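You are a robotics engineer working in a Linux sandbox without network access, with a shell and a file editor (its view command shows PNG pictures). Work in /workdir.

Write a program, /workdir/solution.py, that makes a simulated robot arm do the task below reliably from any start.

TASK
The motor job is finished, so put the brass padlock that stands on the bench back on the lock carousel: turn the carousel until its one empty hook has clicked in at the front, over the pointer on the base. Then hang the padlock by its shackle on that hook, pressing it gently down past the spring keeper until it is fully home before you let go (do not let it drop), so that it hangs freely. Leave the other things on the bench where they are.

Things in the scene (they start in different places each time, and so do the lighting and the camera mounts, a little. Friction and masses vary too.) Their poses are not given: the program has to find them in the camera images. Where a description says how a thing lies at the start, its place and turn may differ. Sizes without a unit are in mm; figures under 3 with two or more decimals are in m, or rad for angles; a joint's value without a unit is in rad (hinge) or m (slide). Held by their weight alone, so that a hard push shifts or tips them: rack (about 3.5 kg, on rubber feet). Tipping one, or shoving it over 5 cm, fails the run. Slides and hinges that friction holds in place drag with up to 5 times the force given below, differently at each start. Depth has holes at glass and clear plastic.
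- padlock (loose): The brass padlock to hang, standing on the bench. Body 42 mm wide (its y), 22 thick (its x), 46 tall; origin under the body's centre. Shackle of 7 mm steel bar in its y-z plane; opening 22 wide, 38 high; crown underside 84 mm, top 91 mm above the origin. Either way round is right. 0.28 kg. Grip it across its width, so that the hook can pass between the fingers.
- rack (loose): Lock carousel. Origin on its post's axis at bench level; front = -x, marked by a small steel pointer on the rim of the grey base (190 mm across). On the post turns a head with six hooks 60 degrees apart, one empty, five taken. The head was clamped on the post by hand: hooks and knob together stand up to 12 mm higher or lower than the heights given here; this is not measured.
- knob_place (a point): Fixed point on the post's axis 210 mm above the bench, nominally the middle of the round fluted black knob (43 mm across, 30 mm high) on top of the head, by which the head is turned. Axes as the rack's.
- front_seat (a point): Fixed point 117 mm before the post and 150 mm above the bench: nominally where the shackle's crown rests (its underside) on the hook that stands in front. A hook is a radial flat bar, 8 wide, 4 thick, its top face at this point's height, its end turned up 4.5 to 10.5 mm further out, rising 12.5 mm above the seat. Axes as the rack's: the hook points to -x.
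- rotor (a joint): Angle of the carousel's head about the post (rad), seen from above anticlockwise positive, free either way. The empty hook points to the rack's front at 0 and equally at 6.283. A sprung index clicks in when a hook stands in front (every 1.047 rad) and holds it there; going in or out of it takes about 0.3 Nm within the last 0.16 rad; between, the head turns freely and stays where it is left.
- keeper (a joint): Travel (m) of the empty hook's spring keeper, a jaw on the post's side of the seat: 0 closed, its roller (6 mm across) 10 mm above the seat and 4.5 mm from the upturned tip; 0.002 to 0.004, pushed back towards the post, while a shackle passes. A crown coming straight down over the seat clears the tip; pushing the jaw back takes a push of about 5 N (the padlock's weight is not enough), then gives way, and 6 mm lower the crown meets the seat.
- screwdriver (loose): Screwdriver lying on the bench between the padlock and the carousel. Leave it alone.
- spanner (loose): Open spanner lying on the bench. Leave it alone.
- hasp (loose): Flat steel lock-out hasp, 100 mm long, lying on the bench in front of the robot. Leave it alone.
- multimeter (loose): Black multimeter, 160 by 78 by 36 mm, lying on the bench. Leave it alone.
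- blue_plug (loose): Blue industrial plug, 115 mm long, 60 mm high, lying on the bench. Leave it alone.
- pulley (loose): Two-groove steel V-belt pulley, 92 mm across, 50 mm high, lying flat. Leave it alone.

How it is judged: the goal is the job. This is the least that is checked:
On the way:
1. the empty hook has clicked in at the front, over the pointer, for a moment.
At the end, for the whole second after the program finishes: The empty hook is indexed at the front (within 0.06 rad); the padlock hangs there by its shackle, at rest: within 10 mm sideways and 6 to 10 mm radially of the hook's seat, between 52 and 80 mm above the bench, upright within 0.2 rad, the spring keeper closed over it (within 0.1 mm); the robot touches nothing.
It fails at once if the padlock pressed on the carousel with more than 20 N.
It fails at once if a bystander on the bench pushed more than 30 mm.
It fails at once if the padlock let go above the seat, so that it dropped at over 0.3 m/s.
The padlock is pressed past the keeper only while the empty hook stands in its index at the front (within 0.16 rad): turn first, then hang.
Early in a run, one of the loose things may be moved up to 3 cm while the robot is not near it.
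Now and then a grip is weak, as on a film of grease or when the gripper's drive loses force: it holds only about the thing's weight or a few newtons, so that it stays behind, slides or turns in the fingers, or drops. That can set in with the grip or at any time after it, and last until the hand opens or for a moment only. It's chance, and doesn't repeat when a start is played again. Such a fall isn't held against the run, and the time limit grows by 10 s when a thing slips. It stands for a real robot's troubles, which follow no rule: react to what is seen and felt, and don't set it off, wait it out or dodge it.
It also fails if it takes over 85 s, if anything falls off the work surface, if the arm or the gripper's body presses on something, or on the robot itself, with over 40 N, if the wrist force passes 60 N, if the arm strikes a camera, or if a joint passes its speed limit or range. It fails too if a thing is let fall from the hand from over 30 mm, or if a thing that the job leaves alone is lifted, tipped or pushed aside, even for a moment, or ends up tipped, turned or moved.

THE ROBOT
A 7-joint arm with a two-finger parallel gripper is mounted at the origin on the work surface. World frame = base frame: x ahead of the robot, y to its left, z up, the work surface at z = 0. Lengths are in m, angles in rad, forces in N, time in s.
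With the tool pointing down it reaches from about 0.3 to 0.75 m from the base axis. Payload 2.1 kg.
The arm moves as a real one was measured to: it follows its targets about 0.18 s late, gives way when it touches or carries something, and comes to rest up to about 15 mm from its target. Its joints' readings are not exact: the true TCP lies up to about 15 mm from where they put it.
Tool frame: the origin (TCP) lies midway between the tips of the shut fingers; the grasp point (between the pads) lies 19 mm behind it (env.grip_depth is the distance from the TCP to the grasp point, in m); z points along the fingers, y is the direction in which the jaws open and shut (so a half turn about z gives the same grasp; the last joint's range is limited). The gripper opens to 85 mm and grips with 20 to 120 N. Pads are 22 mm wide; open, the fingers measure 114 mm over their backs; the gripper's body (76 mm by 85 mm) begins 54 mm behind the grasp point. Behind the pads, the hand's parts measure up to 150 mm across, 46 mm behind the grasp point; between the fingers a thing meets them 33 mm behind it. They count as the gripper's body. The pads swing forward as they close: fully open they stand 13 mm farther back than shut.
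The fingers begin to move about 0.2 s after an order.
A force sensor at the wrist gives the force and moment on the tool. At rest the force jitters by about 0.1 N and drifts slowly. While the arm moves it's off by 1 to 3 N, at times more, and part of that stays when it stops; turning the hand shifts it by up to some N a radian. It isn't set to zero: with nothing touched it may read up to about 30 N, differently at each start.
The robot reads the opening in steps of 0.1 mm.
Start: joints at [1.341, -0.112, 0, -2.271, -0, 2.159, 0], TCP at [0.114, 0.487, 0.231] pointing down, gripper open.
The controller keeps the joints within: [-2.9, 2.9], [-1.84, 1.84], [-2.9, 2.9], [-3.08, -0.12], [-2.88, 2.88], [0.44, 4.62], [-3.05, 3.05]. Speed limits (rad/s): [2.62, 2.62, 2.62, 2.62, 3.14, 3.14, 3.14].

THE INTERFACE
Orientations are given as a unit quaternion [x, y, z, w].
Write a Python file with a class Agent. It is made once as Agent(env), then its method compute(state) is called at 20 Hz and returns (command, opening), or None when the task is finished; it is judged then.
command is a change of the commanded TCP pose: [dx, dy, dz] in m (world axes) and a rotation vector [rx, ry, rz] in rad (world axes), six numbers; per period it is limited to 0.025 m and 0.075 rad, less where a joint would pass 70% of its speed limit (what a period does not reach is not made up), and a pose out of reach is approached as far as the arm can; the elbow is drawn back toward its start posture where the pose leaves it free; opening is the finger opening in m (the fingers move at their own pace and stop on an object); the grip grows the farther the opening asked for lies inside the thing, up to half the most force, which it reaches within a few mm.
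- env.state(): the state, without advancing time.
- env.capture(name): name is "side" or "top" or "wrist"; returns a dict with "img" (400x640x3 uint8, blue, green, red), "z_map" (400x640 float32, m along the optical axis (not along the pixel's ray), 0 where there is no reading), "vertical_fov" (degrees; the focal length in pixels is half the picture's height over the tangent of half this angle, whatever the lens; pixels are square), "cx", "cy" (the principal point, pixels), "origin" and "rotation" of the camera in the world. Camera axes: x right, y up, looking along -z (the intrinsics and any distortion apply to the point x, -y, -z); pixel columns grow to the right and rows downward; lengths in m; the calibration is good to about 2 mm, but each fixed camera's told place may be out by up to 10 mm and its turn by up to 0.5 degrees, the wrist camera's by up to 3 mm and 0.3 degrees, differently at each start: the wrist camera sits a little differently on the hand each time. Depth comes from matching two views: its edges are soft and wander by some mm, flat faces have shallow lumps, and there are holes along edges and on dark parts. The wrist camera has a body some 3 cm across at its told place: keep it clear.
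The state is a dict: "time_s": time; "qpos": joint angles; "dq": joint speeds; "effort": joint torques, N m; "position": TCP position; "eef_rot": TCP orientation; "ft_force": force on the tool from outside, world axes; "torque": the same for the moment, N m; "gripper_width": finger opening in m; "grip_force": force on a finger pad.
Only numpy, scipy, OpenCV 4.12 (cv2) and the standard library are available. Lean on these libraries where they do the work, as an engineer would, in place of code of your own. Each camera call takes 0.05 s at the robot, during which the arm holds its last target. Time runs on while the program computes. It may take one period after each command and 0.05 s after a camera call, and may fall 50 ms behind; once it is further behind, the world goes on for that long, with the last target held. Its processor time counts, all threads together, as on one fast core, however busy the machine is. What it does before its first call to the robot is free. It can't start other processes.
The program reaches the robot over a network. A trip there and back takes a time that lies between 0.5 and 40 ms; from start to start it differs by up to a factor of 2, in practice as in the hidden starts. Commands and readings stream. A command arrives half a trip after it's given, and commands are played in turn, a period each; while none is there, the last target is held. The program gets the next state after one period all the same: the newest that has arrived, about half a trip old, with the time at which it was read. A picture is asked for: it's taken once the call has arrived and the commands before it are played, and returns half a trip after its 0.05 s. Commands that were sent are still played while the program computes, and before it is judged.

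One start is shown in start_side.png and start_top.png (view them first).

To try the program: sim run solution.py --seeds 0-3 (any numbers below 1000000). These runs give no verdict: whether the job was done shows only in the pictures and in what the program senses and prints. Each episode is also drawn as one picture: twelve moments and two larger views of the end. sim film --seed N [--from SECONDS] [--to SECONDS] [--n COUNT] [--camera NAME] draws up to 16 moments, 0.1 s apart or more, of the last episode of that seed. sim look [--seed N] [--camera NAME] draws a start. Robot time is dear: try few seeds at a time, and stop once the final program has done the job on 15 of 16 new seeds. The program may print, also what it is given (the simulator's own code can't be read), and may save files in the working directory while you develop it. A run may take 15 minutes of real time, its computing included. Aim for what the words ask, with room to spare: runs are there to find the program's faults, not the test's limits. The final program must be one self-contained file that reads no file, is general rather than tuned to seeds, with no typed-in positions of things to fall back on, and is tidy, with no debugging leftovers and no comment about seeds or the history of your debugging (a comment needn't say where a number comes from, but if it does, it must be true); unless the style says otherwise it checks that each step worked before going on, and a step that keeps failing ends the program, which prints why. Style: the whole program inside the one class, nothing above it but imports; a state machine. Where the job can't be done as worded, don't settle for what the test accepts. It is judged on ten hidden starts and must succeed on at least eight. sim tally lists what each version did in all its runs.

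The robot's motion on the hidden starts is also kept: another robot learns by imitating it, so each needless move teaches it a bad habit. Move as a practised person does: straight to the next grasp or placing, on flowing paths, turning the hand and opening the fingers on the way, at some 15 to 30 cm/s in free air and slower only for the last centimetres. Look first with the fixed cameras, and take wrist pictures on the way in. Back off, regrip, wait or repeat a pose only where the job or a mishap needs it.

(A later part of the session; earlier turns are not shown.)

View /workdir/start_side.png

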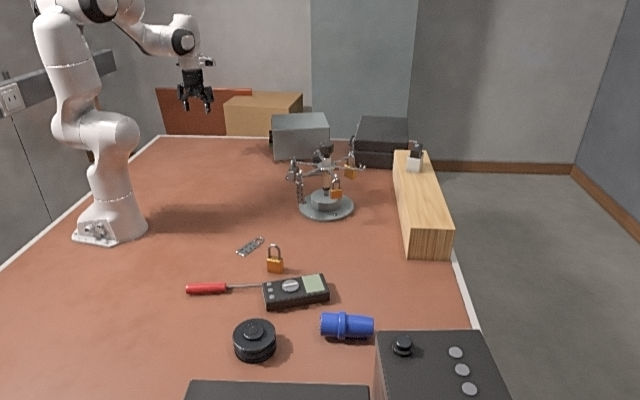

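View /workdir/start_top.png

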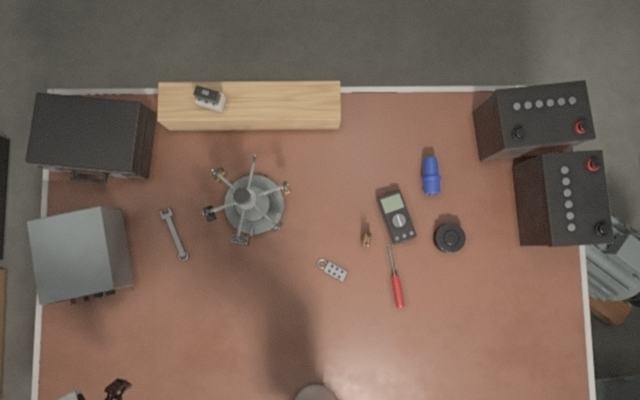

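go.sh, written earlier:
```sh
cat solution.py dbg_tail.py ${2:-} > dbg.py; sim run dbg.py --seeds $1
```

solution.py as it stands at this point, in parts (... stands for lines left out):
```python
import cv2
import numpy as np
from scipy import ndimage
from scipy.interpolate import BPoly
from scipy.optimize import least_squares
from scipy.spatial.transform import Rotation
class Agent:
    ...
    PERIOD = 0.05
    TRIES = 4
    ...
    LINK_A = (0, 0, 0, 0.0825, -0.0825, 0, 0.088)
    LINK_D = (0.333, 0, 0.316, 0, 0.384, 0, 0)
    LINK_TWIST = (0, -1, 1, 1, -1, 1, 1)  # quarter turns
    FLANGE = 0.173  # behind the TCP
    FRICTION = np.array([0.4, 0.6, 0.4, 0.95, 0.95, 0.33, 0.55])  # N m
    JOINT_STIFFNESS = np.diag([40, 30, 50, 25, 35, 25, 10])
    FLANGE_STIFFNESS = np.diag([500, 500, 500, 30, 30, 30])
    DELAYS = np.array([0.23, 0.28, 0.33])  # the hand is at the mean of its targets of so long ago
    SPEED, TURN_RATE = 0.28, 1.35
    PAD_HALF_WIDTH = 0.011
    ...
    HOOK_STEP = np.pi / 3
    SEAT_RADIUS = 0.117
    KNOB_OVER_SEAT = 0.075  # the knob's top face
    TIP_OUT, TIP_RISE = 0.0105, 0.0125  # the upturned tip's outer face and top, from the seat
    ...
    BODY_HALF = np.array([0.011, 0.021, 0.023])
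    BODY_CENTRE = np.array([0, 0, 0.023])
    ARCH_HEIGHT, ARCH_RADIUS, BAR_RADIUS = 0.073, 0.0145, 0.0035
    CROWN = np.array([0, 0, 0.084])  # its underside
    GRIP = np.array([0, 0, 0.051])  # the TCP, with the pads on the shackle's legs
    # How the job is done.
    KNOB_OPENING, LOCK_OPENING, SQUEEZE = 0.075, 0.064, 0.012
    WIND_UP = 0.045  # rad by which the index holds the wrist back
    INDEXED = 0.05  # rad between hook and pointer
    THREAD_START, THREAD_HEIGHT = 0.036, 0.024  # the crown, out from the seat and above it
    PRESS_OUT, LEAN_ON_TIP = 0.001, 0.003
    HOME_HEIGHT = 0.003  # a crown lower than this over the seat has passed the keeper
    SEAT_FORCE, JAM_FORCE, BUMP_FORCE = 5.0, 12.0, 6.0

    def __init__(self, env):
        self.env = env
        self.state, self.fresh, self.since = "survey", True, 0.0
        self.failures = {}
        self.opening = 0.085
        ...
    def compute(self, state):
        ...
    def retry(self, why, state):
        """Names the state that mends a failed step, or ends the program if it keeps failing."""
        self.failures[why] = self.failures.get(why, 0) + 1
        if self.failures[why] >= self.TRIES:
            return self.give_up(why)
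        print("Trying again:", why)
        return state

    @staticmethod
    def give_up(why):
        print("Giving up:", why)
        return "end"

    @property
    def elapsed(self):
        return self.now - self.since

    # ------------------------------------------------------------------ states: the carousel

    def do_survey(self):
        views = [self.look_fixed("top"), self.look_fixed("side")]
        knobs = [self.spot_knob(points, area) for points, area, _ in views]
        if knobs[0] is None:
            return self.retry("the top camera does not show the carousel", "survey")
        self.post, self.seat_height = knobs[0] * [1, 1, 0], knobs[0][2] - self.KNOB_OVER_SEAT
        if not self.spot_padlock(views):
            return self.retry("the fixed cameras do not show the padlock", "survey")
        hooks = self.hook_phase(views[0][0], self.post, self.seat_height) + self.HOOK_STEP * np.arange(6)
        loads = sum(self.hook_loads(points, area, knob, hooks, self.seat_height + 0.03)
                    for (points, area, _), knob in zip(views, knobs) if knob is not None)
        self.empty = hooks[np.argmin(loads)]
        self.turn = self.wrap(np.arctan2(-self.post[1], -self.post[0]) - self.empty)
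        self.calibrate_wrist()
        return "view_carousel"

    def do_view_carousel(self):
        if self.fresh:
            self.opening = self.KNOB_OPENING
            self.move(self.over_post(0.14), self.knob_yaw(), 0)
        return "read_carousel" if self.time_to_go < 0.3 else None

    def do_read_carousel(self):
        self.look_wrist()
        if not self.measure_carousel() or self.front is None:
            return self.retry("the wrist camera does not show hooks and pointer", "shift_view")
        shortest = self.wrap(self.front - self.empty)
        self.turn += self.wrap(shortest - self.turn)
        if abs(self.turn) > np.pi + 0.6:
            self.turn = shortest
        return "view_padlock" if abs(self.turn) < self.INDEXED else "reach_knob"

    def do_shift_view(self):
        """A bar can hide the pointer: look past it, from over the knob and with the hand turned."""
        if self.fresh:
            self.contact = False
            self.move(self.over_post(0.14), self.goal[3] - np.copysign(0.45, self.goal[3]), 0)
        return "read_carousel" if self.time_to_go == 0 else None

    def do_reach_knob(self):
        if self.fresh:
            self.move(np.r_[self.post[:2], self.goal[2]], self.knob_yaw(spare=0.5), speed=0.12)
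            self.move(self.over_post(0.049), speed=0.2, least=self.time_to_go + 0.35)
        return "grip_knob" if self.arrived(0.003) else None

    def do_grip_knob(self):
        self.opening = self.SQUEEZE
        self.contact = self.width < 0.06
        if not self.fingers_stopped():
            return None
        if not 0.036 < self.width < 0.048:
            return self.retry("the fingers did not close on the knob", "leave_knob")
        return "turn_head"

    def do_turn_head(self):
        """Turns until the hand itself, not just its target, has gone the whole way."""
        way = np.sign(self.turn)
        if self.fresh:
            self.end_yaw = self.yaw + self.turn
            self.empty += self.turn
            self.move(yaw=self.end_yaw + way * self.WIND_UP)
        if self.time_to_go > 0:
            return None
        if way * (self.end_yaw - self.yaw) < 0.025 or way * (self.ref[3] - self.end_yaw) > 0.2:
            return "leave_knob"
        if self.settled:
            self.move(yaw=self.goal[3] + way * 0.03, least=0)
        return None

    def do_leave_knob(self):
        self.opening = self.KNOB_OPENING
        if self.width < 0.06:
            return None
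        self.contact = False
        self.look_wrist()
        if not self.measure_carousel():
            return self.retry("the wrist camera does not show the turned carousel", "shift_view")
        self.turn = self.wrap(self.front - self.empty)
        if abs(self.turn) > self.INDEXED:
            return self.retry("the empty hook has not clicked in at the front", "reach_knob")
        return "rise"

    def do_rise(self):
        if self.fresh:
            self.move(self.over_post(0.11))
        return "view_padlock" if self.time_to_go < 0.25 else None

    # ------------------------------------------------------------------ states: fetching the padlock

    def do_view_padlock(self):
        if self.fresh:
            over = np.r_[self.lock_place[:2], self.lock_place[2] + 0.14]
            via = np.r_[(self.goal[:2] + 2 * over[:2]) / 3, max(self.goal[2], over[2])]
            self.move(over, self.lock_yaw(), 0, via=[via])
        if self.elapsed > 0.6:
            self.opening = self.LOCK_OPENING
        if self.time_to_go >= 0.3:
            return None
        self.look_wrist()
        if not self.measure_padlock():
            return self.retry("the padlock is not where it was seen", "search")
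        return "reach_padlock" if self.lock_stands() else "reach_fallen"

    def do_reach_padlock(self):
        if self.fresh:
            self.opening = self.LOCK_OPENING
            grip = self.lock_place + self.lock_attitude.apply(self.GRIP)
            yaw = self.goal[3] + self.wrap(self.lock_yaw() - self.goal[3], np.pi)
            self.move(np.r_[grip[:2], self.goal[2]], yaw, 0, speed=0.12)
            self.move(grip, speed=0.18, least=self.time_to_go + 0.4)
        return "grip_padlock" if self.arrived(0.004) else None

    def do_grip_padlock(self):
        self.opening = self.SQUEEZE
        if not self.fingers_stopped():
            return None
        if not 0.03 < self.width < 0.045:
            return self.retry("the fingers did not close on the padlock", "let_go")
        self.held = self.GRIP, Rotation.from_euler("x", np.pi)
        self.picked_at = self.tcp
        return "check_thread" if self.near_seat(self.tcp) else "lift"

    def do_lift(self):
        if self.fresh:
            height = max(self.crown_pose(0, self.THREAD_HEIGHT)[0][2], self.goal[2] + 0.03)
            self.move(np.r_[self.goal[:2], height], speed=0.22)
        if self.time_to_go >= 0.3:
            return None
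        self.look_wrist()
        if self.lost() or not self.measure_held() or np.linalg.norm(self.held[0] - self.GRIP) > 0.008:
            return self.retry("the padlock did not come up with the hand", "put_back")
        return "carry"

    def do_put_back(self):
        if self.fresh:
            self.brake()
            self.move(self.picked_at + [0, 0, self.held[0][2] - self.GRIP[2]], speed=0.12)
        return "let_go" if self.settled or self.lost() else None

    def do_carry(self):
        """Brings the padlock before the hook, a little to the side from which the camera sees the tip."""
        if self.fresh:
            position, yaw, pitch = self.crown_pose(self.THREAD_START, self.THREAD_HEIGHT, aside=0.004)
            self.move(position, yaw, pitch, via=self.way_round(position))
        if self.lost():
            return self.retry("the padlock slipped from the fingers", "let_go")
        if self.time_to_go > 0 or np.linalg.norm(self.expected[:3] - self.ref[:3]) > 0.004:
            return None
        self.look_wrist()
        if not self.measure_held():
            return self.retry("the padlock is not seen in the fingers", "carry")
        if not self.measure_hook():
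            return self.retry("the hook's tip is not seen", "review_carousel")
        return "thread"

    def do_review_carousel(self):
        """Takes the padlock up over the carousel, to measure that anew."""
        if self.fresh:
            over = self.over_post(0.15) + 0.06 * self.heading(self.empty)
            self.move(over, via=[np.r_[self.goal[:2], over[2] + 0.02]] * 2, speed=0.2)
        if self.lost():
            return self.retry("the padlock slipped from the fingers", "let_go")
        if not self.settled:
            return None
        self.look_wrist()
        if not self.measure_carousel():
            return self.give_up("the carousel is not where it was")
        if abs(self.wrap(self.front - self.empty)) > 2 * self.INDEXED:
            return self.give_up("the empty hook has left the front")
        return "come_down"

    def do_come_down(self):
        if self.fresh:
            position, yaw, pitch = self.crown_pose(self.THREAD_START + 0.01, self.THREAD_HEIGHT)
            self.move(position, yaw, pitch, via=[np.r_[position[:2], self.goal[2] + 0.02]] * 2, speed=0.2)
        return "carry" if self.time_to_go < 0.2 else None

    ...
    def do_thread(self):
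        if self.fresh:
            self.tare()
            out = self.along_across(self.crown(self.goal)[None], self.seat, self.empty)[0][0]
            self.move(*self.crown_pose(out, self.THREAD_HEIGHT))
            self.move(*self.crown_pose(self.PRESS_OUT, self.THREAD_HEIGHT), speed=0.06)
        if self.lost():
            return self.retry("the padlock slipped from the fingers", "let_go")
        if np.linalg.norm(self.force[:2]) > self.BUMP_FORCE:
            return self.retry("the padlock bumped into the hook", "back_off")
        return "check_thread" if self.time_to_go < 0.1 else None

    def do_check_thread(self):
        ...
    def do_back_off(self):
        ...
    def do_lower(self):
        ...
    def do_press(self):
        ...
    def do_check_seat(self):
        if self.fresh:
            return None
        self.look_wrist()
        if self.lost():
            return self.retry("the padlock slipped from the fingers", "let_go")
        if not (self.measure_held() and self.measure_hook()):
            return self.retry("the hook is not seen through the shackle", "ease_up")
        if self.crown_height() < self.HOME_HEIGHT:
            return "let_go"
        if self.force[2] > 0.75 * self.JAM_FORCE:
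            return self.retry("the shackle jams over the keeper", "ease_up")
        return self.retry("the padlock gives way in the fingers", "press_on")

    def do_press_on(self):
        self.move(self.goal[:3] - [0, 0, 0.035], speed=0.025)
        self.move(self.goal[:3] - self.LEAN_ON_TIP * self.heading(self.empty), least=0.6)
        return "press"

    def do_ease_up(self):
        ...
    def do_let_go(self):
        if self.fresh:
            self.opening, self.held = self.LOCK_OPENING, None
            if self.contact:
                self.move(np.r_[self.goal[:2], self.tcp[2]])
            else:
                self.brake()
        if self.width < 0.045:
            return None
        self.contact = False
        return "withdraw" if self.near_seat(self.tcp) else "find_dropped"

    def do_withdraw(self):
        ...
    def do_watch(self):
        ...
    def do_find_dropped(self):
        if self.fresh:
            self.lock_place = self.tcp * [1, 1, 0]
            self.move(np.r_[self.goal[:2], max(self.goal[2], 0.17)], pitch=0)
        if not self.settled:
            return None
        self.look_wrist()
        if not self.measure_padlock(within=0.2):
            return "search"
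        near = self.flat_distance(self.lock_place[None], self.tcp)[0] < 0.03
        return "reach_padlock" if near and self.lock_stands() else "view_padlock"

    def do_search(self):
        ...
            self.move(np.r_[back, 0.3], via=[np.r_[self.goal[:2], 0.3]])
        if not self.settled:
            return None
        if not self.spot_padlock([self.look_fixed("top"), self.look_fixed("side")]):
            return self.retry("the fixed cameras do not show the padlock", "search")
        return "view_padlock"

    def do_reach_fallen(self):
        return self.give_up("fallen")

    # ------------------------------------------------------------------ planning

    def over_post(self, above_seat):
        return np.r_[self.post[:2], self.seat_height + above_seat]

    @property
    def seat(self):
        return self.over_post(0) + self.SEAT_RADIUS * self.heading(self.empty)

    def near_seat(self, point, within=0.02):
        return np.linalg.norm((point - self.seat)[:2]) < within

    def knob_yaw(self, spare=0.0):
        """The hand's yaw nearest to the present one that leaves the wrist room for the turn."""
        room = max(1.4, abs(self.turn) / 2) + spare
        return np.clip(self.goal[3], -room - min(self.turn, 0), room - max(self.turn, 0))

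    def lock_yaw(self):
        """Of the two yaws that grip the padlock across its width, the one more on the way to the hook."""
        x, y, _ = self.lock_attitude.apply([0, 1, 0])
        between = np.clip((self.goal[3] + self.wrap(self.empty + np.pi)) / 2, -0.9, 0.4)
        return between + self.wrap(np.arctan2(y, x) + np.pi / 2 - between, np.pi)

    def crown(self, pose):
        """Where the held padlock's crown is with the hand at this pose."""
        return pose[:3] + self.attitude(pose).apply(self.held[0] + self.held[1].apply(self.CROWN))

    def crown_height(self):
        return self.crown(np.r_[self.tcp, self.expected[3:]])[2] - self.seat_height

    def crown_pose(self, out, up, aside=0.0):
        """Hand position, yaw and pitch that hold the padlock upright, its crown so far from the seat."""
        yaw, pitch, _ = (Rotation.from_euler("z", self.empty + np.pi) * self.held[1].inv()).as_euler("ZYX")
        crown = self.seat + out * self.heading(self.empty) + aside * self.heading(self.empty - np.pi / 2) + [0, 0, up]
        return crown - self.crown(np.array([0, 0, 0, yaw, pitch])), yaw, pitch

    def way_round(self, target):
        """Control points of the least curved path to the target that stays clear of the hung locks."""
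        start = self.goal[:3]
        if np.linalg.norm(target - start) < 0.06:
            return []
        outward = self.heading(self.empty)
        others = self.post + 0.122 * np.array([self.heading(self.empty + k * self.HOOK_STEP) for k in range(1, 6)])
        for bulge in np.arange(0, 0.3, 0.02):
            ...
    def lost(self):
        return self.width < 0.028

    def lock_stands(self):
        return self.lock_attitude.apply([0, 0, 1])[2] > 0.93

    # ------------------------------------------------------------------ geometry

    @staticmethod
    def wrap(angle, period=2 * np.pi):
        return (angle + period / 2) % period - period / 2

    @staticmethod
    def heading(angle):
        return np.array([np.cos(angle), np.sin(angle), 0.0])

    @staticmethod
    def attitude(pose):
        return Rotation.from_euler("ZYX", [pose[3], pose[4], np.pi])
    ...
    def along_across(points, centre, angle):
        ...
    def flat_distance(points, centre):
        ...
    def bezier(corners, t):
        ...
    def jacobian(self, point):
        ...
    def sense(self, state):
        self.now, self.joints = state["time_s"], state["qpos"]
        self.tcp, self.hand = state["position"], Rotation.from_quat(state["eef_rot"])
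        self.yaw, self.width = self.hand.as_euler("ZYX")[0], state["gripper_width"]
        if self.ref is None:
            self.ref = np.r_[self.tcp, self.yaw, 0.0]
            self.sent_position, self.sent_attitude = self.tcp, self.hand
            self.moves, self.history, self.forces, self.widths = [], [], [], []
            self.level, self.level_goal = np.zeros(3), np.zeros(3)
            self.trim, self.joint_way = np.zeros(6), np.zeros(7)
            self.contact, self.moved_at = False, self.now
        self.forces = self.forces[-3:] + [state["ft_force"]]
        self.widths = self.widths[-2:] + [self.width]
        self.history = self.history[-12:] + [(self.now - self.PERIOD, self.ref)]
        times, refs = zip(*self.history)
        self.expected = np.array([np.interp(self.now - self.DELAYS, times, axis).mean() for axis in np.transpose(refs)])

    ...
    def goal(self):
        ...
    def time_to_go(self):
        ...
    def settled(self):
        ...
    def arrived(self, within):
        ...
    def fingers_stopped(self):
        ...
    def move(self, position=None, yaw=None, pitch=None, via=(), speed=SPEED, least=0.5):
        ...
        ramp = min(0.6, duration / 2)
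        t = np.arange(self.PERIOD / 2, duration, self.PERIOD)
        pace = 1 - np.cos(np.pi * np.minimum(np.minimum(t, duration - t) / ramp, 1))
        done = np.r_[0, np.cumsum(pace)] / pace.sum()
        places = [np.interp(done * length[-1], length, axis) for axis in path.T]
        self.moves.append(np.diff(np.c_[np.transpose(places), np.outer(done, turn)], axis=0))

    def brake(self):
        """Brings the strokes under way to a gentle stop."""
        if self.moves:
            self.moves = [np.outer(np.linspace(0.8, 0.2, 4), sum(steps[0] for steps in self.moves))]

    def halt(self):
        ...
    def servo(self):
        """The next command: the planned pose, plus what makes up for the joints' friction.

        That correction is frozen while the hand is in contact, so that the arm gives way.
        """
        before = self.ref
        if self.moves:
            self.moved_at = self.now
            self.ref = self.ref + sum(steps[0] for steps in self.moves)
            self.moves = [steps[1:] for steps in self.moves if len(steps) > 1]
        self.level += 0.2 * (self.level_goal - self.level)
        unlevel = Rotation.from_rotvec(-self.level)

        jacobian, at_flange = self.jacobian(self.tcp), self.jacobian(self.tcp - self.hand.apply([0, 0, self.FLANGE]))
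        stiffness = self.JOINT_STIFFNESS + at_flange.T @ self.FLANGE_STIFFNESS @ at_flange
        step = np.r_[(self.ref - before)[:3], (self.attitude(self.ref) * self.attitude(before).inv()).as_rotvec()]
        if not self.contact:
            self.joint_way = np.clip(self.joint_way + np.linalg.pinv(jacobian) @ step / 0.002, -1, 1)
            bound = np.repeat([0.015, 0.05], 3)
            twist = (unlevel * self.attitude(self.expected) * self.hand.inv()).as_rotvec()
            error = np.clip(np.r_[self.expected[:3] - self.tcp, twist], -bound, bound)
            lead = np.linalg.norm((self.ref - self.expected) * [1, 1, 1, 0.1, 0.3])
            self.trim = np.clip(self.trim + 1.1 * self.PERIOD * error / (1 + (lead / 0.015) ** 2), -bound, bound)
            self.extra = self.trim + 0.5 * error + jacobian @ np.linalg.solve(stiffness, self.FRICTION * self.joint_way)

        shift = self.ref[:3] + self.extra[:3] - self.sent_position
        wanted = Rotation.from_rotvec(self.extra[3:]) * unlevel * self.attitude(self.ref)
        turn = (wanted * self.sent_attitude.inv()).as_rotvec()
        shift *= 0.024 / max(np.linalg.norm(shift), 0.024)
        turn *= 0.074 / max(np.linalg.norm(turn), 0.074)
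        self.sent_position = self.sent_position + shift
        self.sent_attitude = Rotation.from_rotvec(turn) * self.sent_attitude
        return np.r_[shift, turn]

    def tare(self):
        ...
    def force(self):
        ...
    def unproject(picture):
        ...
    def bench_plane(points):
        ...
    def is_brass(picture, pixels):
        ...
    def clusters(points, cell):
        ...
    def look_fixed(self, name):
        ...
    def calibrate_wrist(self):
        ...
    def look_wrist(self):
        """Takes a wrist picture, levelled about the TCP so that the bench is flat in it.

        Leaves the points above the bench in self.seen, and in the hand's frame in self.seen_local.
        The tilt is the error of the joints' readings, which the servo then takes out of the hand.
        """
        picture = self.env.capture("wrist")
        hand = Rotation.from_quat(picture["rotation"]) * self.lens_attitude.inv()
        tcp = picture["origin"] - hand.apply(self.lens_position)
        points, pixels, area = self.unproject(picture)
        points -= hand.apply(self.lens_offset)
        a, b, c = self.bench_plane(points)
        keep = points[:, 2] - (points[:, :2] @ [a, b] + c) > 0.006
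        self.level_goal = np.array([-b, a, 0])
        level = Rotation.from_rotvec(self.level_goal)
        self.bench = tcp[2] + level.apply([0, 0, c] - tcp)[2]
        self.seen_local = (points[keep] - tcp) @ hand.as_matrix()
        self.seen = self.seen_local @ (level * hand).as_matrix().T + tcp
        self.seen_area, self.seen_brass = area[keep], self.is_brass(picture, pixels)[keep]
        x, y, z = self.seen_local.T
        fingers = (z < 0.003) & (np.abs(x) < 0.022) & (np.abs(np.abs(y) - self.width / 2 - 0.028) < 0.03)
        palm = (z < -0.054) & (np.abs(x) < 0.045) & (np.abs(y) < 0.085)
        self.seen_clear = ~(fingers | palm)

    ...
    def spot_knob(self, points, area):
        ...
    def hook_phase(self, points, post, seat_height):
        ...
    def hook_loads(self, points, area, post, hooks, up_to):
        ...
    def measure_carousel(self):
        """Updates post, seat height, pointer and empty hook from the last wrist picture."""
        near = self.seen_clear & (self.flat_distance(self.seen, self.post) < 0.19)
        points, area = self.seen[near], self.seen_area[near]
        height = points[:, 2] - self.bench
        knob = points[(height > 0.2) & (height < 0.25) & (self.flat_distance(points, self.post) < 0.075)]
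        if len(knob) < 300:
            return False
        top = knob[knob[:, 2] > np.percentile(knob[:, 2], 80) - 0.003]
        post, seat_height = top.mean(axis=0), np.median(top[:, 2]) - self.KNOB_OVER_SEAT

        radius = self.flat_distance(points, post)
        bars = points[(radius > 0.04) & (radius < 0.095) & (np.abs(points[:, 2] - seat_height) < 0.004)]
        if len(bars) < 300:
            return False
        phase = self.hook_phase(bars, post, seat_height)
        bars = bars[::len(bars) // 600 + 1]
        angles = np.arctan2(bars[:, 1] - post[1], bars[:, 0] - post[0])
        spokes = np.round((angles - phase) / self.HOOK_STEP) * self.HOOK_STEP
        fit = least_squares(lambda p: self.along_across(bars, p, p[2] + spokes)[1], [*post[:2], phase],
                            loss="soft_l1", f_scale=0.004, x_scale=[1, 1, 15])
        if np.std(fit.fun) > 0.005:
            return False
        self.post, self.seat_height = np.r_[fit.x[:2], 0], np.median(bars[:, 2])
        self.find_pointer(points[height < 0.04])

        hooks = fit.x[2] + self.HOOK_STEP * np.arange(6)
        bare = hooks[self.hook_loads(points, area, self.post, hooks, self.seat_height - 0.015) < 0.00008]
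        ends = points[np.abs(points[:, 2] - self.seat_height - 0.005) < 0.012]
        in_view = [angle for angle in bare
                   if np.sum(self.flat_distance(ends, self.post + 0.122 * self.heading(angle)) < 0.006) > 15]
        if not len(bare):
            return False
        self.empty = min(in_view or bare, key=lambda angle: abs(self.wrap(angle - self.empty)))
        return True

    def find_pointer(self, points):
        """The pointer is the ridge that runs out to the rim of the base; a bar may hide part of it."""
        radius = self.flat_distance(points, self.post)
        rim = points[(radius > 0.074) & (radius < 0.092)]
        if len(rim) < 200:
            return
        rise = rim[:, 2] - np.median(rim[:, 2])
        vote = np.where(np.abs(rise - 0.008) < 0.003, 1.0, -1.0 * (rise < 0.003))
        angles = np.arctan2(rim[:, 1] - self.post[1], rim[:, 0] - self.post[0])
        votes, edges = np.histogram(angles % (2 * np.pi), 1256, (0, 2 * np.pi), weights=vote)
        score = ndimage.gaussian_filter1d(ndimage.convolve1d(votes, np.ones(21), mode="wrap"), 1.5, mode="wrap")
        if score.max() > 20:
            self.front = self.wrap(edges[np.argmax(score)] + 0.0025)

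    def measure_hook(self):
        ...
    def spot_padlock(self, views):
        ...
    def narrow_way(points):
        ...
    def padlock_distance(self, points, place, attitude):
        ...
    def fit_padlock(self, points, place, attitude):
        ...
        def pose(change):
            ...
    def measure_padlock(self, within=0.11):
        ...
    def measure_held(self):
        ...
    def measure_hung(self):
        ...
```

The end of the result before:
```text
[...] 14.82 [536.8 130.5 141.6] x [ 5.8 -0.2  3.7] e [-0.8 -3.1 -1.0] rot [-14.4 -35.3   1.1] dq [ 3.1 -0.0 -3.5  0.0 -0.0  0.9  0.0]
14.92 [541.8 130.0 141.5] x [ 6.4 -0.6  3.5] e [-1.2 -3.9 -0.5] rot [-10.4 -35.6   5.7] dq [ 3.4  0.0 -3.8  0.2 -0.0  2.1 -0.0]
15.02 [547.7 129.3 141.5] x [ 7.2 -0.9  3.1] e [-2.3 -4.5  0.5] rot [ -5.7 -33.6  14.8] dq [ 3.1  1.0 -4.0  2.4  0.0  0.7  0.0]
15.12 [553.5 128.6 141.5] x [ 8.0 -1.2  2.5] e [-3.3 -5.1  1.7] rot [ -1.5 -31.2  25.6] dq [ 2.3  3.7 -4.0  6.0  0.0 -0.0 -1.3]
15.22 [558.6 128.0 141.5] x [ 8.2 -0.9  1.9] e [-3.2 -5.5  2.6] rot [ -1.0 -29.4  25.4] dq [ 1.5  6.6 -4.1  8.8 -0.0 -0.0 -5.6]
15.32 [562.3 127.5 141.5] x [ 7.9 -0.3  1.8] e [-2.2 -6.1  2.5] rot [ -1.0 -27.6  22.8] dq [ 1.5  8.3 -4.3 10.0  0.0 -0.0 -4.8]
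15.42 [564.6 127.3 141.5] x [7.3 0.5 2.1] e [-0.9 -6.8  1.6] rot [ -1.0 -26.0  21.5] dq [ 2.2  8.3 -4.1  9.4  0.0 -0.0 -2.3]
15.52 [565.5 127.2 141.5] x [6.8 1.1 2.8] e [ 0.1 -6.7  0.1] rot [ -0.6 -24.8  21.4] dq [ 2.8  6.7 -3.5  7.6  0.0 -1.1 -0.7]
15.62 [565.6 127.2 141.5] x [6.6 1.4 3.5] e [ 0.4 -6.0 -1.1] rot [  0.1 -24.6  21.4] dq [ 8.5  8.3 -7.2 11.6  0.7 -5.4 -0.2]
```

```bash
cd /workdir; cat > ed.py <<'E'
s=open('solution.py').read()
def rep(a,b):
    global s
    assert s.count(a)==1,(s.count(a),a)
    s=s.replace(a,b)
def sect(a,b,new):
    global s
    i=s.index(a);j=s.index(b,i);s=s[:i]+new+s[j:]
def save(): open('solution.py','w').write(s)
E
python3 - <<'E'
from ed import *
# levelling follows the arm
rep('''        unlevel = Rotation.from_rotvec(-self.level)
''','''        unlevel = Rotation.from_rotvec(-self.bearing(self.ref).apply(self.level))
''')
rep('''        self.level_goal = np.array([-b, a, 0])
        level = Rotation.from_rotvec(self.level_goal)
''','''        level = Rotation.from_rotvec([-b, a, 0])
        if self.width > 0.05:
            self.level_goal = self.bearing(tcp).inv().apply(level.as_rotvec())
''')
rep("The tilt is the error of the joints' readings, which the servo then takes out of the hand.","The tilt is the error of the joints' readings and swings round with the arm; as measured\n        with the hand open, the servo takes it out of the hand's attitude.")
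rep('''    @staticmethod
    def attitude(''','''    @staticmethod
    def bearing(point):
        return Rotation.from_euler("z", np.arctan2(point[1], point[0]))

    @staticmethod
    def attitude(''')
rep('''            self.joint_way = np.clip(self.joint_way + np.linalg.pinv(jacobian) @ step / 0.002, -1, 1)
''','''            elbow = self.ELBOW_RETURN * (self.start_joints - self.joints)
            joint_step = elbow + np.linalg.pinv(jacobian) @ (step - jacobian @ elbow)
            self.joint_way = np.clip(self.joint_way + joint_step / 0.002, -1, 1)
''')
rep("0.5 * error","0.4 * error")
rep("    DELAYS =","    ELBOW_RETURN = 0.055  # share of the way to the start posture, per period\n    DELAYS =")
rep("self.sent_position, self.sent_attitude = self.tcp, self.hand","self.sent_position, self.sent_attitude, self.start_joints = self.tcp, self.hand, self.joints")
rep('''state["gripper_width"]
''','''state["gripper_width"]
        self.grip_force = state["grip_force"]
''')

sect("    def do_view_carousel","    def do_rise",'''    def do_view_carousel(self):
        if self.fresh:
            self.opening = self.KNOB_OPENING
            self.move(self.over_post(0.14), self.knob_yaw(), 0)
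        if self.time_to_go >= 0.3:
            return None
        self.look_wrist()
        if not self.measure_carousel():
            return self.retry("the wrist camera does not show the carousel", "shift_view")
        self.plan_turn()
        return "rise" if self.indexed() else "reach_knob"

    def do_shift_view(self):
        self.move(self.over_post(0.14))
        self.move(yaw=self.goal[3] - np.copysign(0.45, self.goal[3]))
        return "view_carousel"

    def do_reach_knob(self):
        if self.fresh:
            self.move(np.r_[self.post[:2], self.goal[2]], self.knob_yaw(spare=0.5), speed=0.12)
            self.move(self.over_post(0.049), speed=0.18, least=self.time_to_go + 0.35)
        if self.time_to_go >= 0.3:
            return None
        self.look_wrist()
        if not self.measure_carousel():
            return self.retry("the wrist camera does not show the carousel", "shift_view")
        self.plan_turn()
        if np.linalg.norm(self.goal[:2] - self.post[:2]) > 0.008:
            self.halt()
            self.move(np.r_[self.goal[:2], self.seat_height + self.KNOB_OVER_SEAT + 0.01])
            return self.retry("the carousel has been moved", "reach_knob")
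        return "centre_on_knob"

    def do_centre_on_knob(self):
        if self.fresh and np.linalg.norm(self.goal[:2] - self.post[:2]) > 0.0025:
            self.move(self.over_post(0.049))
        return "grip_knob" if self.arrived(0.0035) else None

    def do_grip_knob(self):
        self.opening = self.SQUEEZE
        if self.width < 0.06:
            self.contact = True
            self.give_way()
        if not self.fingers_stopped():
            return None
        if not 0.036 < self.width < 0.048:
            return self.retry("the fingers did not close on the knob", "leave_knob")
        self.yaw_at_grip, self.empty_at_grip = self.yaw, self.empty
        self.move(yaw=self.yaw + self.turn + np.copysign(self.WIND_UP, self.turn))
        return "turn_head" if self.front is not None else "uncover_pointer"

    def do_uncover_pointer(self):
        """A hook hid the pointer: it comes into view as the head turns, and the turn is set right."""
        self.give_way()
        if abs(self.yaw - self.yaw_at_grip) < 0.3:
            return None
        self.look_wrist()
        self.find_pointer()
        self.plan_turn()
        self.brake()
        self.move(yaw=self.yaw_at_grip + self.turn + np.copysign(self.WIND_UP, self.turn))
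        return "turn_head"

    def do_turn_head(self):
        """Turns until the hand itself, not just its target, has gone the whole way."""
        self.give_way()
        if self.time_to_go > 0:
            return None
        way, end_yaw = np.sign(self.turn), self.yaw_at_grip + self.turn
        if way * (end_yaw - self.yaw) < 0.02 or way * (self.ref[3] - end_yaw) > 0.2:
            self.empty += self.turn
            return "leave_knob"
        if self.settled:
            self.move(yaw=self.goal[3] + way * 0.03, least=0)
        return None

    def do_leave_knob(self):
        self.opening = self.KNOB_OPENING
        if self.width < 0.06:
            return None
        self.contact = False
        self.look_wrist()
        if not self.measure_carousel():
            return self.retry("the wrist camera does not show the carousel", "shift_view")
        self.turn = 0.0
        self.plan_turn()
        if not self.indexed():
            return self.retry("the empty hook has not clicked in at the front", "reach_knob")
        return "rise"

''')
rep("self.yaw_at_grip, self.empty_at_grip = self.yaw, self.empty","self.yaw_at_grip = self.yaw")
rep('''        self.turn = self.wrap(np.arctan2(-self.post[1], -self.post[0]) - self.empty)
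''','''        self.knob_from_top, self.turn = knobs[0], 0.0
        self.plan_turn()
''')
rep('''    def knob_yaw(''','''    def plan_turn(self):
        """The turn that brings the empty hook to the pointer or, while that is unseen, toward the robot.

        The way round stays as planned unless that has become much the longer one.
        """
        shortest = self.wrap((np.pi if self.front is None else self.front) - self.empty)
        self.turn += self.wrap(shortest - self.turn)
        if abs(self.turn) > np.pi + 0.6:
            self.turn = shortest

    def indexed(self):
        return self.front is not None and abs(self.wrap(self.front - self.empty)) < self.INDEXED

    def knob_yaw(''')
rep("        self.find_pointer(points[height < 0.04])\n","        self.find_pointer()\n")
rep('''    def find_pointer(self, points):''','''    def find_pointer(self):''')
rep('''        radius = self.flat_distance(points, self.post)
        rim = points[(radius > 0.074) & (radius < 0.092)]
''','''        radius = self.flat_distance(self.seen, self.post)
        rim = self.seen[(radius > 0.074) & (radius < 0.092) & (self.seen[:, 2] < self.bench + 0.04)]
''')
rep('''    def brake(self):''','''    def give_way(self):
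        """Lets the target drift sideways to where the knob holds the hand, so as not to push the rack."""
        self.ref = self.ref + np.r_[0.15 * (self.tcp - self.ref[:3])[:2], 0, 0, 0]

    def brake(self):''')
rep("aside=0.004","aside=0.007")
rep("SEAT_FORCE, JAM_FORCE, BUMP_FORCE = 5.0, 12.0, 6.0","SEAT_FORCE, JAM_FORCE, BUMP_FORCE = 5.0, 10.0, 5.0")

sect("    def do_view_padlock","    def do_put_back",'''    def do_view_padlock(self):
        if self.fresh:
            by_carousel = self.flat_distance(self.lock_place[None], self.post)[0] < 0.22
            over = np.r_[self.lock_place[:2], self.seat_height + 0.06 if by_carousel else self.lock_place[2] + 0.14]
            via = np.r_[(self.goal[:2] + 2 * over[:2]) / 3, max(self.goal[2], over[2])]
            self.move(over, self.lock_yaws()[0], 0, via=[via])
        if self.elapsed > 0.6:
            self.opening = self.LOCK_OPENING
        if self.time_to_go >= 0.3:
            return None
        self.look_wrist()
        if not self.measure_padlock():
            return self.retry("the padlock is not where it was seen", "search")
        return "reach_padlock" if self.lock_stands() else "reach_fallen"

    def do_reach_padlock(self):
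        if self.fresh:
            self.opening = self.LOCK_OPENING
            if not self.reach(self.lock_place + self.lock_attitude.apply(self.GRIP), self.lock_yaws()):
                return self.give_up("the hand has no room to grip the padlock")
        return "grip_padlock" if self.arrived(0.005) else None

    def do_grip_padlock(self):
        self.opening = self.SQUEEZE
        if 0 < self.elapsed < 1.5 * self.PERIOD:
            knob = self.spot_knob(*self.look_fixed("top")[:2])
            self.carousel_moved = knob is not None and np.linalg.norm((knob - self.knob_from_top)[:2]) > 0.006
        if not self.fingers_stopped():
            return None
        if not 0.03 < self.width < 0.045:
            return self.retry("the fingers did not close on the padlock", "let_go")
        self.held = self.GRIP, self.attitude([0, 0, 0, 0, self.ref[4]])
        self.held = -self.held[1].apply(self.GRIP), self.held[1]
        self.picked_at, self.depth_at_grip = self.tcp, self.held[0][2]
        return "check_thread" if self.tcp[2] > self.seat_height - 0.05 and self.near_seat(self.tcp) else "lift"

    def do_lift(self):
        if self.fresh:
            top = np.r_[self.goal[:2], max(self.crown_pose(0, self.THREAD_HEIGHT)[0][2], self.goal[2] + 0.03)]
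            outward = self.goal[:2] - self.post[:2]
            top[:2] += outward * max(0.175 / np.linalg.norm(outward) - 1, 0)
            self.move(top, via=[np.r_[top[:2], self.goal[2] + 0.02]], speed=0.22)
        if self.time_to_go >= 0.3:
            return None
        self.look_wrist()
        if self.lost() or not self.measure_held() or self.held[0][2] - self.depth_at_grip > 0.009:
            return self.retry("the padlock did not come up with the hand", "put_back")
        return "review_carousel" if self.carousel_moved else "carry"

''')
rep('''        self.held = self.GRIP, self.attitude([0, 0, 0, 0, self.ref[4]])
        self.held = -self.held[1].apply(self.GRIP), self.held[1]
''','''        upright = self.attitude([0, 0, 0, 0, self.ref[4]]).inv()
        self.held = -upright.apply(self.GRIP), upright
''')
rep("self.held[0][2] - self.GRIP[2]]","self.held[0][2] - self.depth_at_grip]")
sect("    def do_review_carousel","    def do_come_down",'''    def do_review_carousel(self):
        """Takes the padlock up over the carousel, to measure that anew."""
        if self.fresh:
            over = self.over_post(0.15) + 0.07 * self.heading(self.empty)
            self.move(over, *self.crown_pose(0, 0)[1:], via=[np.r_[self.goal[:2], over[2] + 0.02]] * 2)
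        if self.lost():
            return self.retry("the padlock slipped from the fingers", "let_go")
        if self.time_to_go > 0.1:
            return None
        self.look_wrist()
        if not self.measure_carousel():
            return self.retry("the wrist camera does not show the carousel", "review_carousel")
        if abs(self.wrap(self.front - self.empty)) > 2 * self.INDEXED:
            return self.give_up("the empty hook has left the front")
        return "come_down"

''')
rep('''        if self.crown_height() < self.HOME_HEIGHT:
            return "let_go"
''','''        if self.crown_height() < self.HOME_HEIGHT:
            return "let_go" if self.crown_out(self.tcp) > -0.001 else "draw_out"
''')
rep('''    def do_press_on(''','''    def do_draw_out(self):
        """Slides the crown from under the keeper's roller."""
        if self.fresh:
            self.move(np.r_[self.goal[:2], self.tcp[2] - 0.003] + 0.004 * self.heading(self.empty))
        return "let_go" if self.time_to_go == 0 else None

    def do_press_on(''')
rep('''            out = self.along_across(self.crown(self.goal)[None], self.seat, self.empty)[0][0]
            self.move(*self.crown_pose(out, self.THREAD_HEIGHT))
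''','''            self.move(*self.crown_pose(self.crown_out(self.goal[:3]), self.THREAD_HEIGHT))
''')
rep('''    def crown_pose(''','''    def crown_out(self, tcp):
        return (self.crown(np.r_[tcp, self.expected[3:]]) - self.seat) @ self.heading(self.empty)

    def crown_pose(''')
sect("    def lock_yaw(","    def crown(",'''    def lock_yaws(self):
        """The yaws, within the wrist's range, that grip the padlock across its width; the handier first."""
        x, y, _ = self.lock_attitude.apply([0, 1, 0])
        between = np.clip((self.goal[3] + self.wrap(self.empty + np.pi)) / 2, -0.9, 0.4)
        across = np.arctan2(y, x) + np.pi / 2
        yaws = sorted(self.wrap(across, np.pi) + np.pi * np.arange(-1, 2), key=lambda yaw: abs(yaw - between))
        return [yaw for yaw in yaws if abs(yaw - np.arctan2(self.lock_place[1], self.lock_place[0])) < 2.6]

    def reach(self, grip, yaws):
        """Starts down to a grip, leaning the hand away from the carousel if that is in its way."""
        for pitch in (0, -0.2, 0.2, -0.35, 0.35):
            for yaw in yaws:
                attitude = self.attitude([0, 0, 0, yaw, pitch])
                if self.near_seat(grip) and grip[2] > self.seat_height - 0.05 or self.hand_clears(grip, attitude):
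                    back = attitude.apply([0, 0, -1])
                    self.move(grip + back * (self.goal[2] - grip[2]) / back[2], yaw, pitch, speed=0.12)
                    self.move(grip, speed=0.18, least=self.time_to_go + 0.4)
                    return True
        return False

    def hand_clears(self, tcp, attitude):
        """Whether hand and camera can come along their axis to this pose, past the hooks and their locks."""
        parts = [self.over_post(0.012) + 0.128 * self.heading(self.empty)]
        for angle in self.empty + self.HOOK_STEP * np.arange(1, 6):
            parts += [self.over_post(up) + 0.128 * self.heading(angle + off) for up in (0, -0.09) for off in (-0.2, 0, 0.2)]
        x, y, z = attitude.inv().apply(parts - tcp).T
        fingers = (np.abs(x) < 0.024) & (np.abs(y) < 0.078) & (z < 0.005)
        body = (np.hypot(x, y) < 0.05) & (z < -0.065)
        camera = (x < 0) & (x > -0.11) & (np.abs(y + 0.015) < 0.045) & (z < -0.11)
        return not (fingers | body | camera).any()

''')
rep('''        near = self.flat_distance(self.lock_place[None], self.tcp)[0] < 0.03
        return "reach_padlock" if near and self.lock_stands() else "view_padlock"
''','''        if self.flat_distance(self.lock_place[None], self.tcp)[0] > 0.1:
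            return "view_padlock"
        return "reach_padlock" if self.lock_stands() else "reach_fallen"
''')
rep("self.move(np.r_[self.goal[:2], max(self.goal[2], 0.17)], pitch=0)","self.move(np.r_[self.goal[:2], max(self.goal[2], self.seat_height + 0.06)], pitch=0)")
sect("    def do_reach_fallen","    # ------------------------------------------------------------------ planning",'''    def do_reach_fallen(self):
        """Goes for the shoulders of the shackle, on which the padlock can pivot between the pads."""
        if self.fresh:
            if abs(self.lock_attitude.apply([0, 1, 0])[2]) > 0.5:
                return self.give_up("the padlock lies on its narrow side, from which it cannot be raised")
            self.opening = 0.052
            grip = self.lock_place + self.lock_attitude.apply([0, 0, self.ARCH_HEIGHT + 0.007])
            grip[2] = max(grip[2] - 0.012, self.bench)
            if not self.reach(grip, self.lock_yaws()):
                return self.give_up("the hand has no room to grip the fallen padlock")
        return "pinch" if self.arrived(0.0015) else None

    def do_pinch(self):
        if self.fresh:
            self.opening = 0.037
        if self.elapsed < 0.45:
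            return None
        if abs(self.grip_force - self.PINCH_FORCE) < 0.3 * self.PINCH_FORCE:
            return "raise_fallen"
        if self.elapsed > 4:
            return self.retry("the fingers did not pinch the shackle", "let_go")
        self.opening -= 0.00002 * np.clip(self.PINCH_FORCE - self.grip_force, -5, 5)
        return None

    def do_raise_fallen(self):
        """Leads the shackle on an arc about the edge of the padlock's foot, until the padlock stands."""
        if self.fresh:
            lying = self.lock_attitude.apply([0, 0, 1])
            toward = self.heading(np.arctan2(lying[1], lying[0]))
            radius, lead = np.hypot(self.ARCH_HEIGHT, self.BODY_HALF[0]), np.arctan2(self.BODY_HALF[0], self.ARCH_HEIGHT)
            angles = lead + np.linspace(np.arcsin(lying[2]), np.pi / 2, 4)
            arc = radius * (np.outer(np.cos(angles), toward) + np.outer(np.sin(angles), [0, 0, 1]))
            tangents = radius * (np.outer(-np.sin(angles), toward) + np.outer(np.cos(angles), [0, 0, 1]))
            handle = 4 / 3 * np.tan((angles[-1] - angles[0]) / 4)
            centre = self.goal[:3] - arc[0]
            self.move(centre + arc[-1] - [0, 0, 0.002], speed=0.07,
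                      via=[centre + arc[0] + handle * tangents[0], centre + arc[-1] - handle * tangents[-1]])
        if not self.settled:
            return None
        return self.retry("the padlock had fallen over", "let_go")

''')
rep("    SEAT_FORCE,","    PINCH_FORCE = 6.0\n    SEAT_FORCE,")
rep('''return "withdraw" if self.near_seat(self.tcp) else "find_dropped"''','''return "withdraw" if self.at_hook(self.tcp) else "find_dropped"''')
rep("if self.near_seat(grip) and grip[2] > self.seat_height - 0.05 or","if self.at_hook(grip) or")
rep("if self.tcp[2] > self.seat_height - 0.05 and self.near_seat(self.tcp) else","if self.at_hook(self.tcp) else")
rep('''    def near_seat(self, point, within=0.02):
        return np.linalg.norm((point - self.seat)[:2]) < within
''','''    def at_hook(self, tcp):
        return np.linalg.norm((tcp - self.seat)[:2]) < 0.025 and tcp[2] > self.seat_height - 0.055
''')
save()
E
cat > drop.py <<'E'
_A=Agent
class Agent(_A):
    _done=False
    def compute(s,st):
        r=super().compute(st)
        if r is None: return r
        if not s._done and s.state==STATE and s.elapsed>AT:
            s._done=True;s._t=s.now
        if s._done and s.now-s._t<DUR: return r[0],0.045
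        return r
E
(cat drop.py; echo "STATE,AT,DUR='carry',0.9,0.2") > d1.py; bash go.sh 10-11 d1.py
```

```text
seed 10: ran (23.05 s)
  peaks (forces smoothed over 0.04 s; joint_speed as a share of its limit): {'wrist_N': 7.07, 'joint_speed': 0.45}
  printed:
     0.0 survey spot_padlock True [ 0.6172 -0.1555  0.    ] [2.7167 0.     0.    ]
     2.7 view_carousel measure_carousel True [0.5787 0.1127] 0.1501 2.949 -1.8625
     3.5 reach_knob measure_carousel True [0.5648 0.1212] 0.1501 2.944 -1.8618
    Trying again: the carousel has been moved
     4.2 reach_knob measure_carousel True [0.5648 0.1216] 0.1502 2.944 -1.8607
     7.7 leave_knob measure_carousel True [0.5644 0.1229] 0.1502 2.944 2.9198
     9.6 view_padlock measure_padlock True [ 0.6304 -0.1679  0.0064] [ 2.9428 -0.0005 -0.0087]
     12.0 lift measure_held True [-0.5278  0.1835 53.2886] [-0.0006 -0.0048 -0.0099] 0.0337
     14.3 review_carousel measure_carousel False [0.5644 0.1229] 0.1502 2.944 2.9198
    Trying again: the wrist camera does not show the carousel
     14.8 review_carousel measure_carousel True [0.5638 0.1235] 0.1501 2.944 2.9182
     17.1 carry measure_held True [-0.6126  0.1059 53.2861] [ 0.0012 -0.007  -0.0116] 0.0337
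     17.1 carry measure_hook True [452.6624 154.0489 155.5837] [42.9137  3.5078 26.1618]
     18.3 check_thread measure_held True [-0.3444  0.4726 53.2062] [-0.0064 -0.0016 -0.0094] 0.0337
     18.3 check_thread measure_hook True [452.4456 153.2106 156.017 ] [ 5.0675 -0.8209 23.5751]
     19.9 check_seat measure_held True [-0.1988 -1.0091 53.0995] [ 0.0155 -0.0012 -0.0085] 0.0337
     19.9 check_seat measure_hook True [452.4196 153.3394 155.5958] [ 0.9912  0.179  -0.7949]
     21.5 withdraw measure_hung True [-1.1837 -1.2659  0.2805] [ 2.8966 -0.0017  0.0136]
     21.6 watch measure_hung True [-1.4701 -1.8386  0.2279] [ 2.9027  0.012  -0.0092]
    The padlock hangs on the front hook.
    ID 4.008 view_carousel 0.0 | reach_knob 2.7 | centre_on_knob 4.2 | grip_knob 4.7 | turn_head 5.3 | leave_knob 7.3 | rise 7.7 | view_padlock 8.1 | reach_padlock 9.6 | grip_padlock 10.9 | lift 11.5 | review_carousel 12.0 | come_down 14.8 | carry 16.5 | thread 17.1 | lower 18.3 | press 19.3 | check_seat 19.9 | let_go 19.9 | withdraw 20.4 | watch 21.5 | end 21.6
seed 11: ran (35.62 s, 0.21 s of it while the program computed)
  peaks (forces smoothed over 0.04 s; joint_speed as a share of its limit): {'wrist_N': 6.91, 'joint_speed': 0.41}
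  printed:
     0.0 survey spot_padlock True [ 0.3463 -0.3902  0.    ] [-0.977  0.     0.   ]
     2.4 view_carousel measure_carousel True [0.5885 0.2571] 0.1412 2.874 1.6911
     3.2 reach_knob measure_carousel True [0.589  0.2564] 0.1413 2.879 1.6919
     6.5 leave_knob measure_carousel True [0.5896 0.2558] 0.1412 2.864 2.9005
     9.8 view_padlock measure_padlock True [ 0.3662 -0.4224  0.0058] [-1.011  -0.0016 -0.0175]
     12.2 lift measure_held True [-0.6587  0.2252 55.0818] [-0.0065 -0.0053 -0.0159] 0.0335
    Trying again: the padlock slipped from the fingers
     14.9 find_dropped measure_padlock True [ 0.3523 -0.1958  0.0167] [-2.3288  1.5579  1.853 ]
     15.9 view_padlock measure_padlock True [ 0.3493 -0.1969  0.0167] [2.9519 1.568  0.8689]
    Trying again: the padlock had fallen over
     24.3 find_dropped measure_padlock True [ 0.3601 -0.2119  0.0058] [-1.0353 -0.0054  0.0022]
     27.1 lift measure_held True [ 1.4543  1.3629 50.1133] [-0.0163  0.0127  0.0176] 0.0338
     29.7 carry measure_held True [ 1.4998 -0.4182 50.1246] [0.0062 0.0117 0.016 ] 0.0338
     29.7 carry measure_hook True [477.5894 290.2176 147.8487] [39.5405  4.8906 22.4615]
     30.9 check_thread measure_held True [ 1.5356  0.4311 50.1426] [-0.0038  0.0114  0.0101] 0.0338
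     30.9 check_thread measure_hook True [477.6461 289.4446 148.0604] [ 5.7464  1.2464 22.4921]
     32.6 check_seat measure_held True [ 1.6249  0.2826 50.0779] [-0.0027  0.0136  0.0167] 0.0338
     32.6 check_seat measure_hook True [478.1093 291.4281 147.8322] [ 0.8552  0.3937 -0.4758]
     34.1 withdraw measure_hung True [-1.0502 -1.3833  0.5041] [2.8958 0.0035 0.0046]
     34.2 watch measure_hung True [-1.0434 -1.0301  0.2698] [2.8927 0.0038 0.0092]
    The padlock hangs on the front hook.
    ID 9.288 view_carousel 0.0 | reach_knob 2.4 | centre_on_knob 3.2 | grip_knob 3.7 | turn_head 4.3 | leave_knob 6.1 | rise 6.5 | view_padlock 6.9 | reach_padlock 9.8 | grip_padlock 11.1 | lift 11.7 | carry 12.2 | let_go 13.7 | find_dropped 14.2 | view_padlock 14.9 | reach_fallen 15.9 | pinch 18.9 | raise_fallen 20.5 | let_go 22.8 | find_dropped 23.1 | reach_padlock 24.3 | grip_padlock 26.0 | lift 26.6 | carry 27.1 | thread 29.7 | lower 30.9 | press 31.9 | check_seat 32.5 | let_go 32.6 | withdraw 33.0 | watch 34.1 | end 34.2
seed 10 drawn, picture: /workdir/pics/film_24_10.png
seed 11 drawn, picture: /workdir/pics/film_24_11.png
2 run
```

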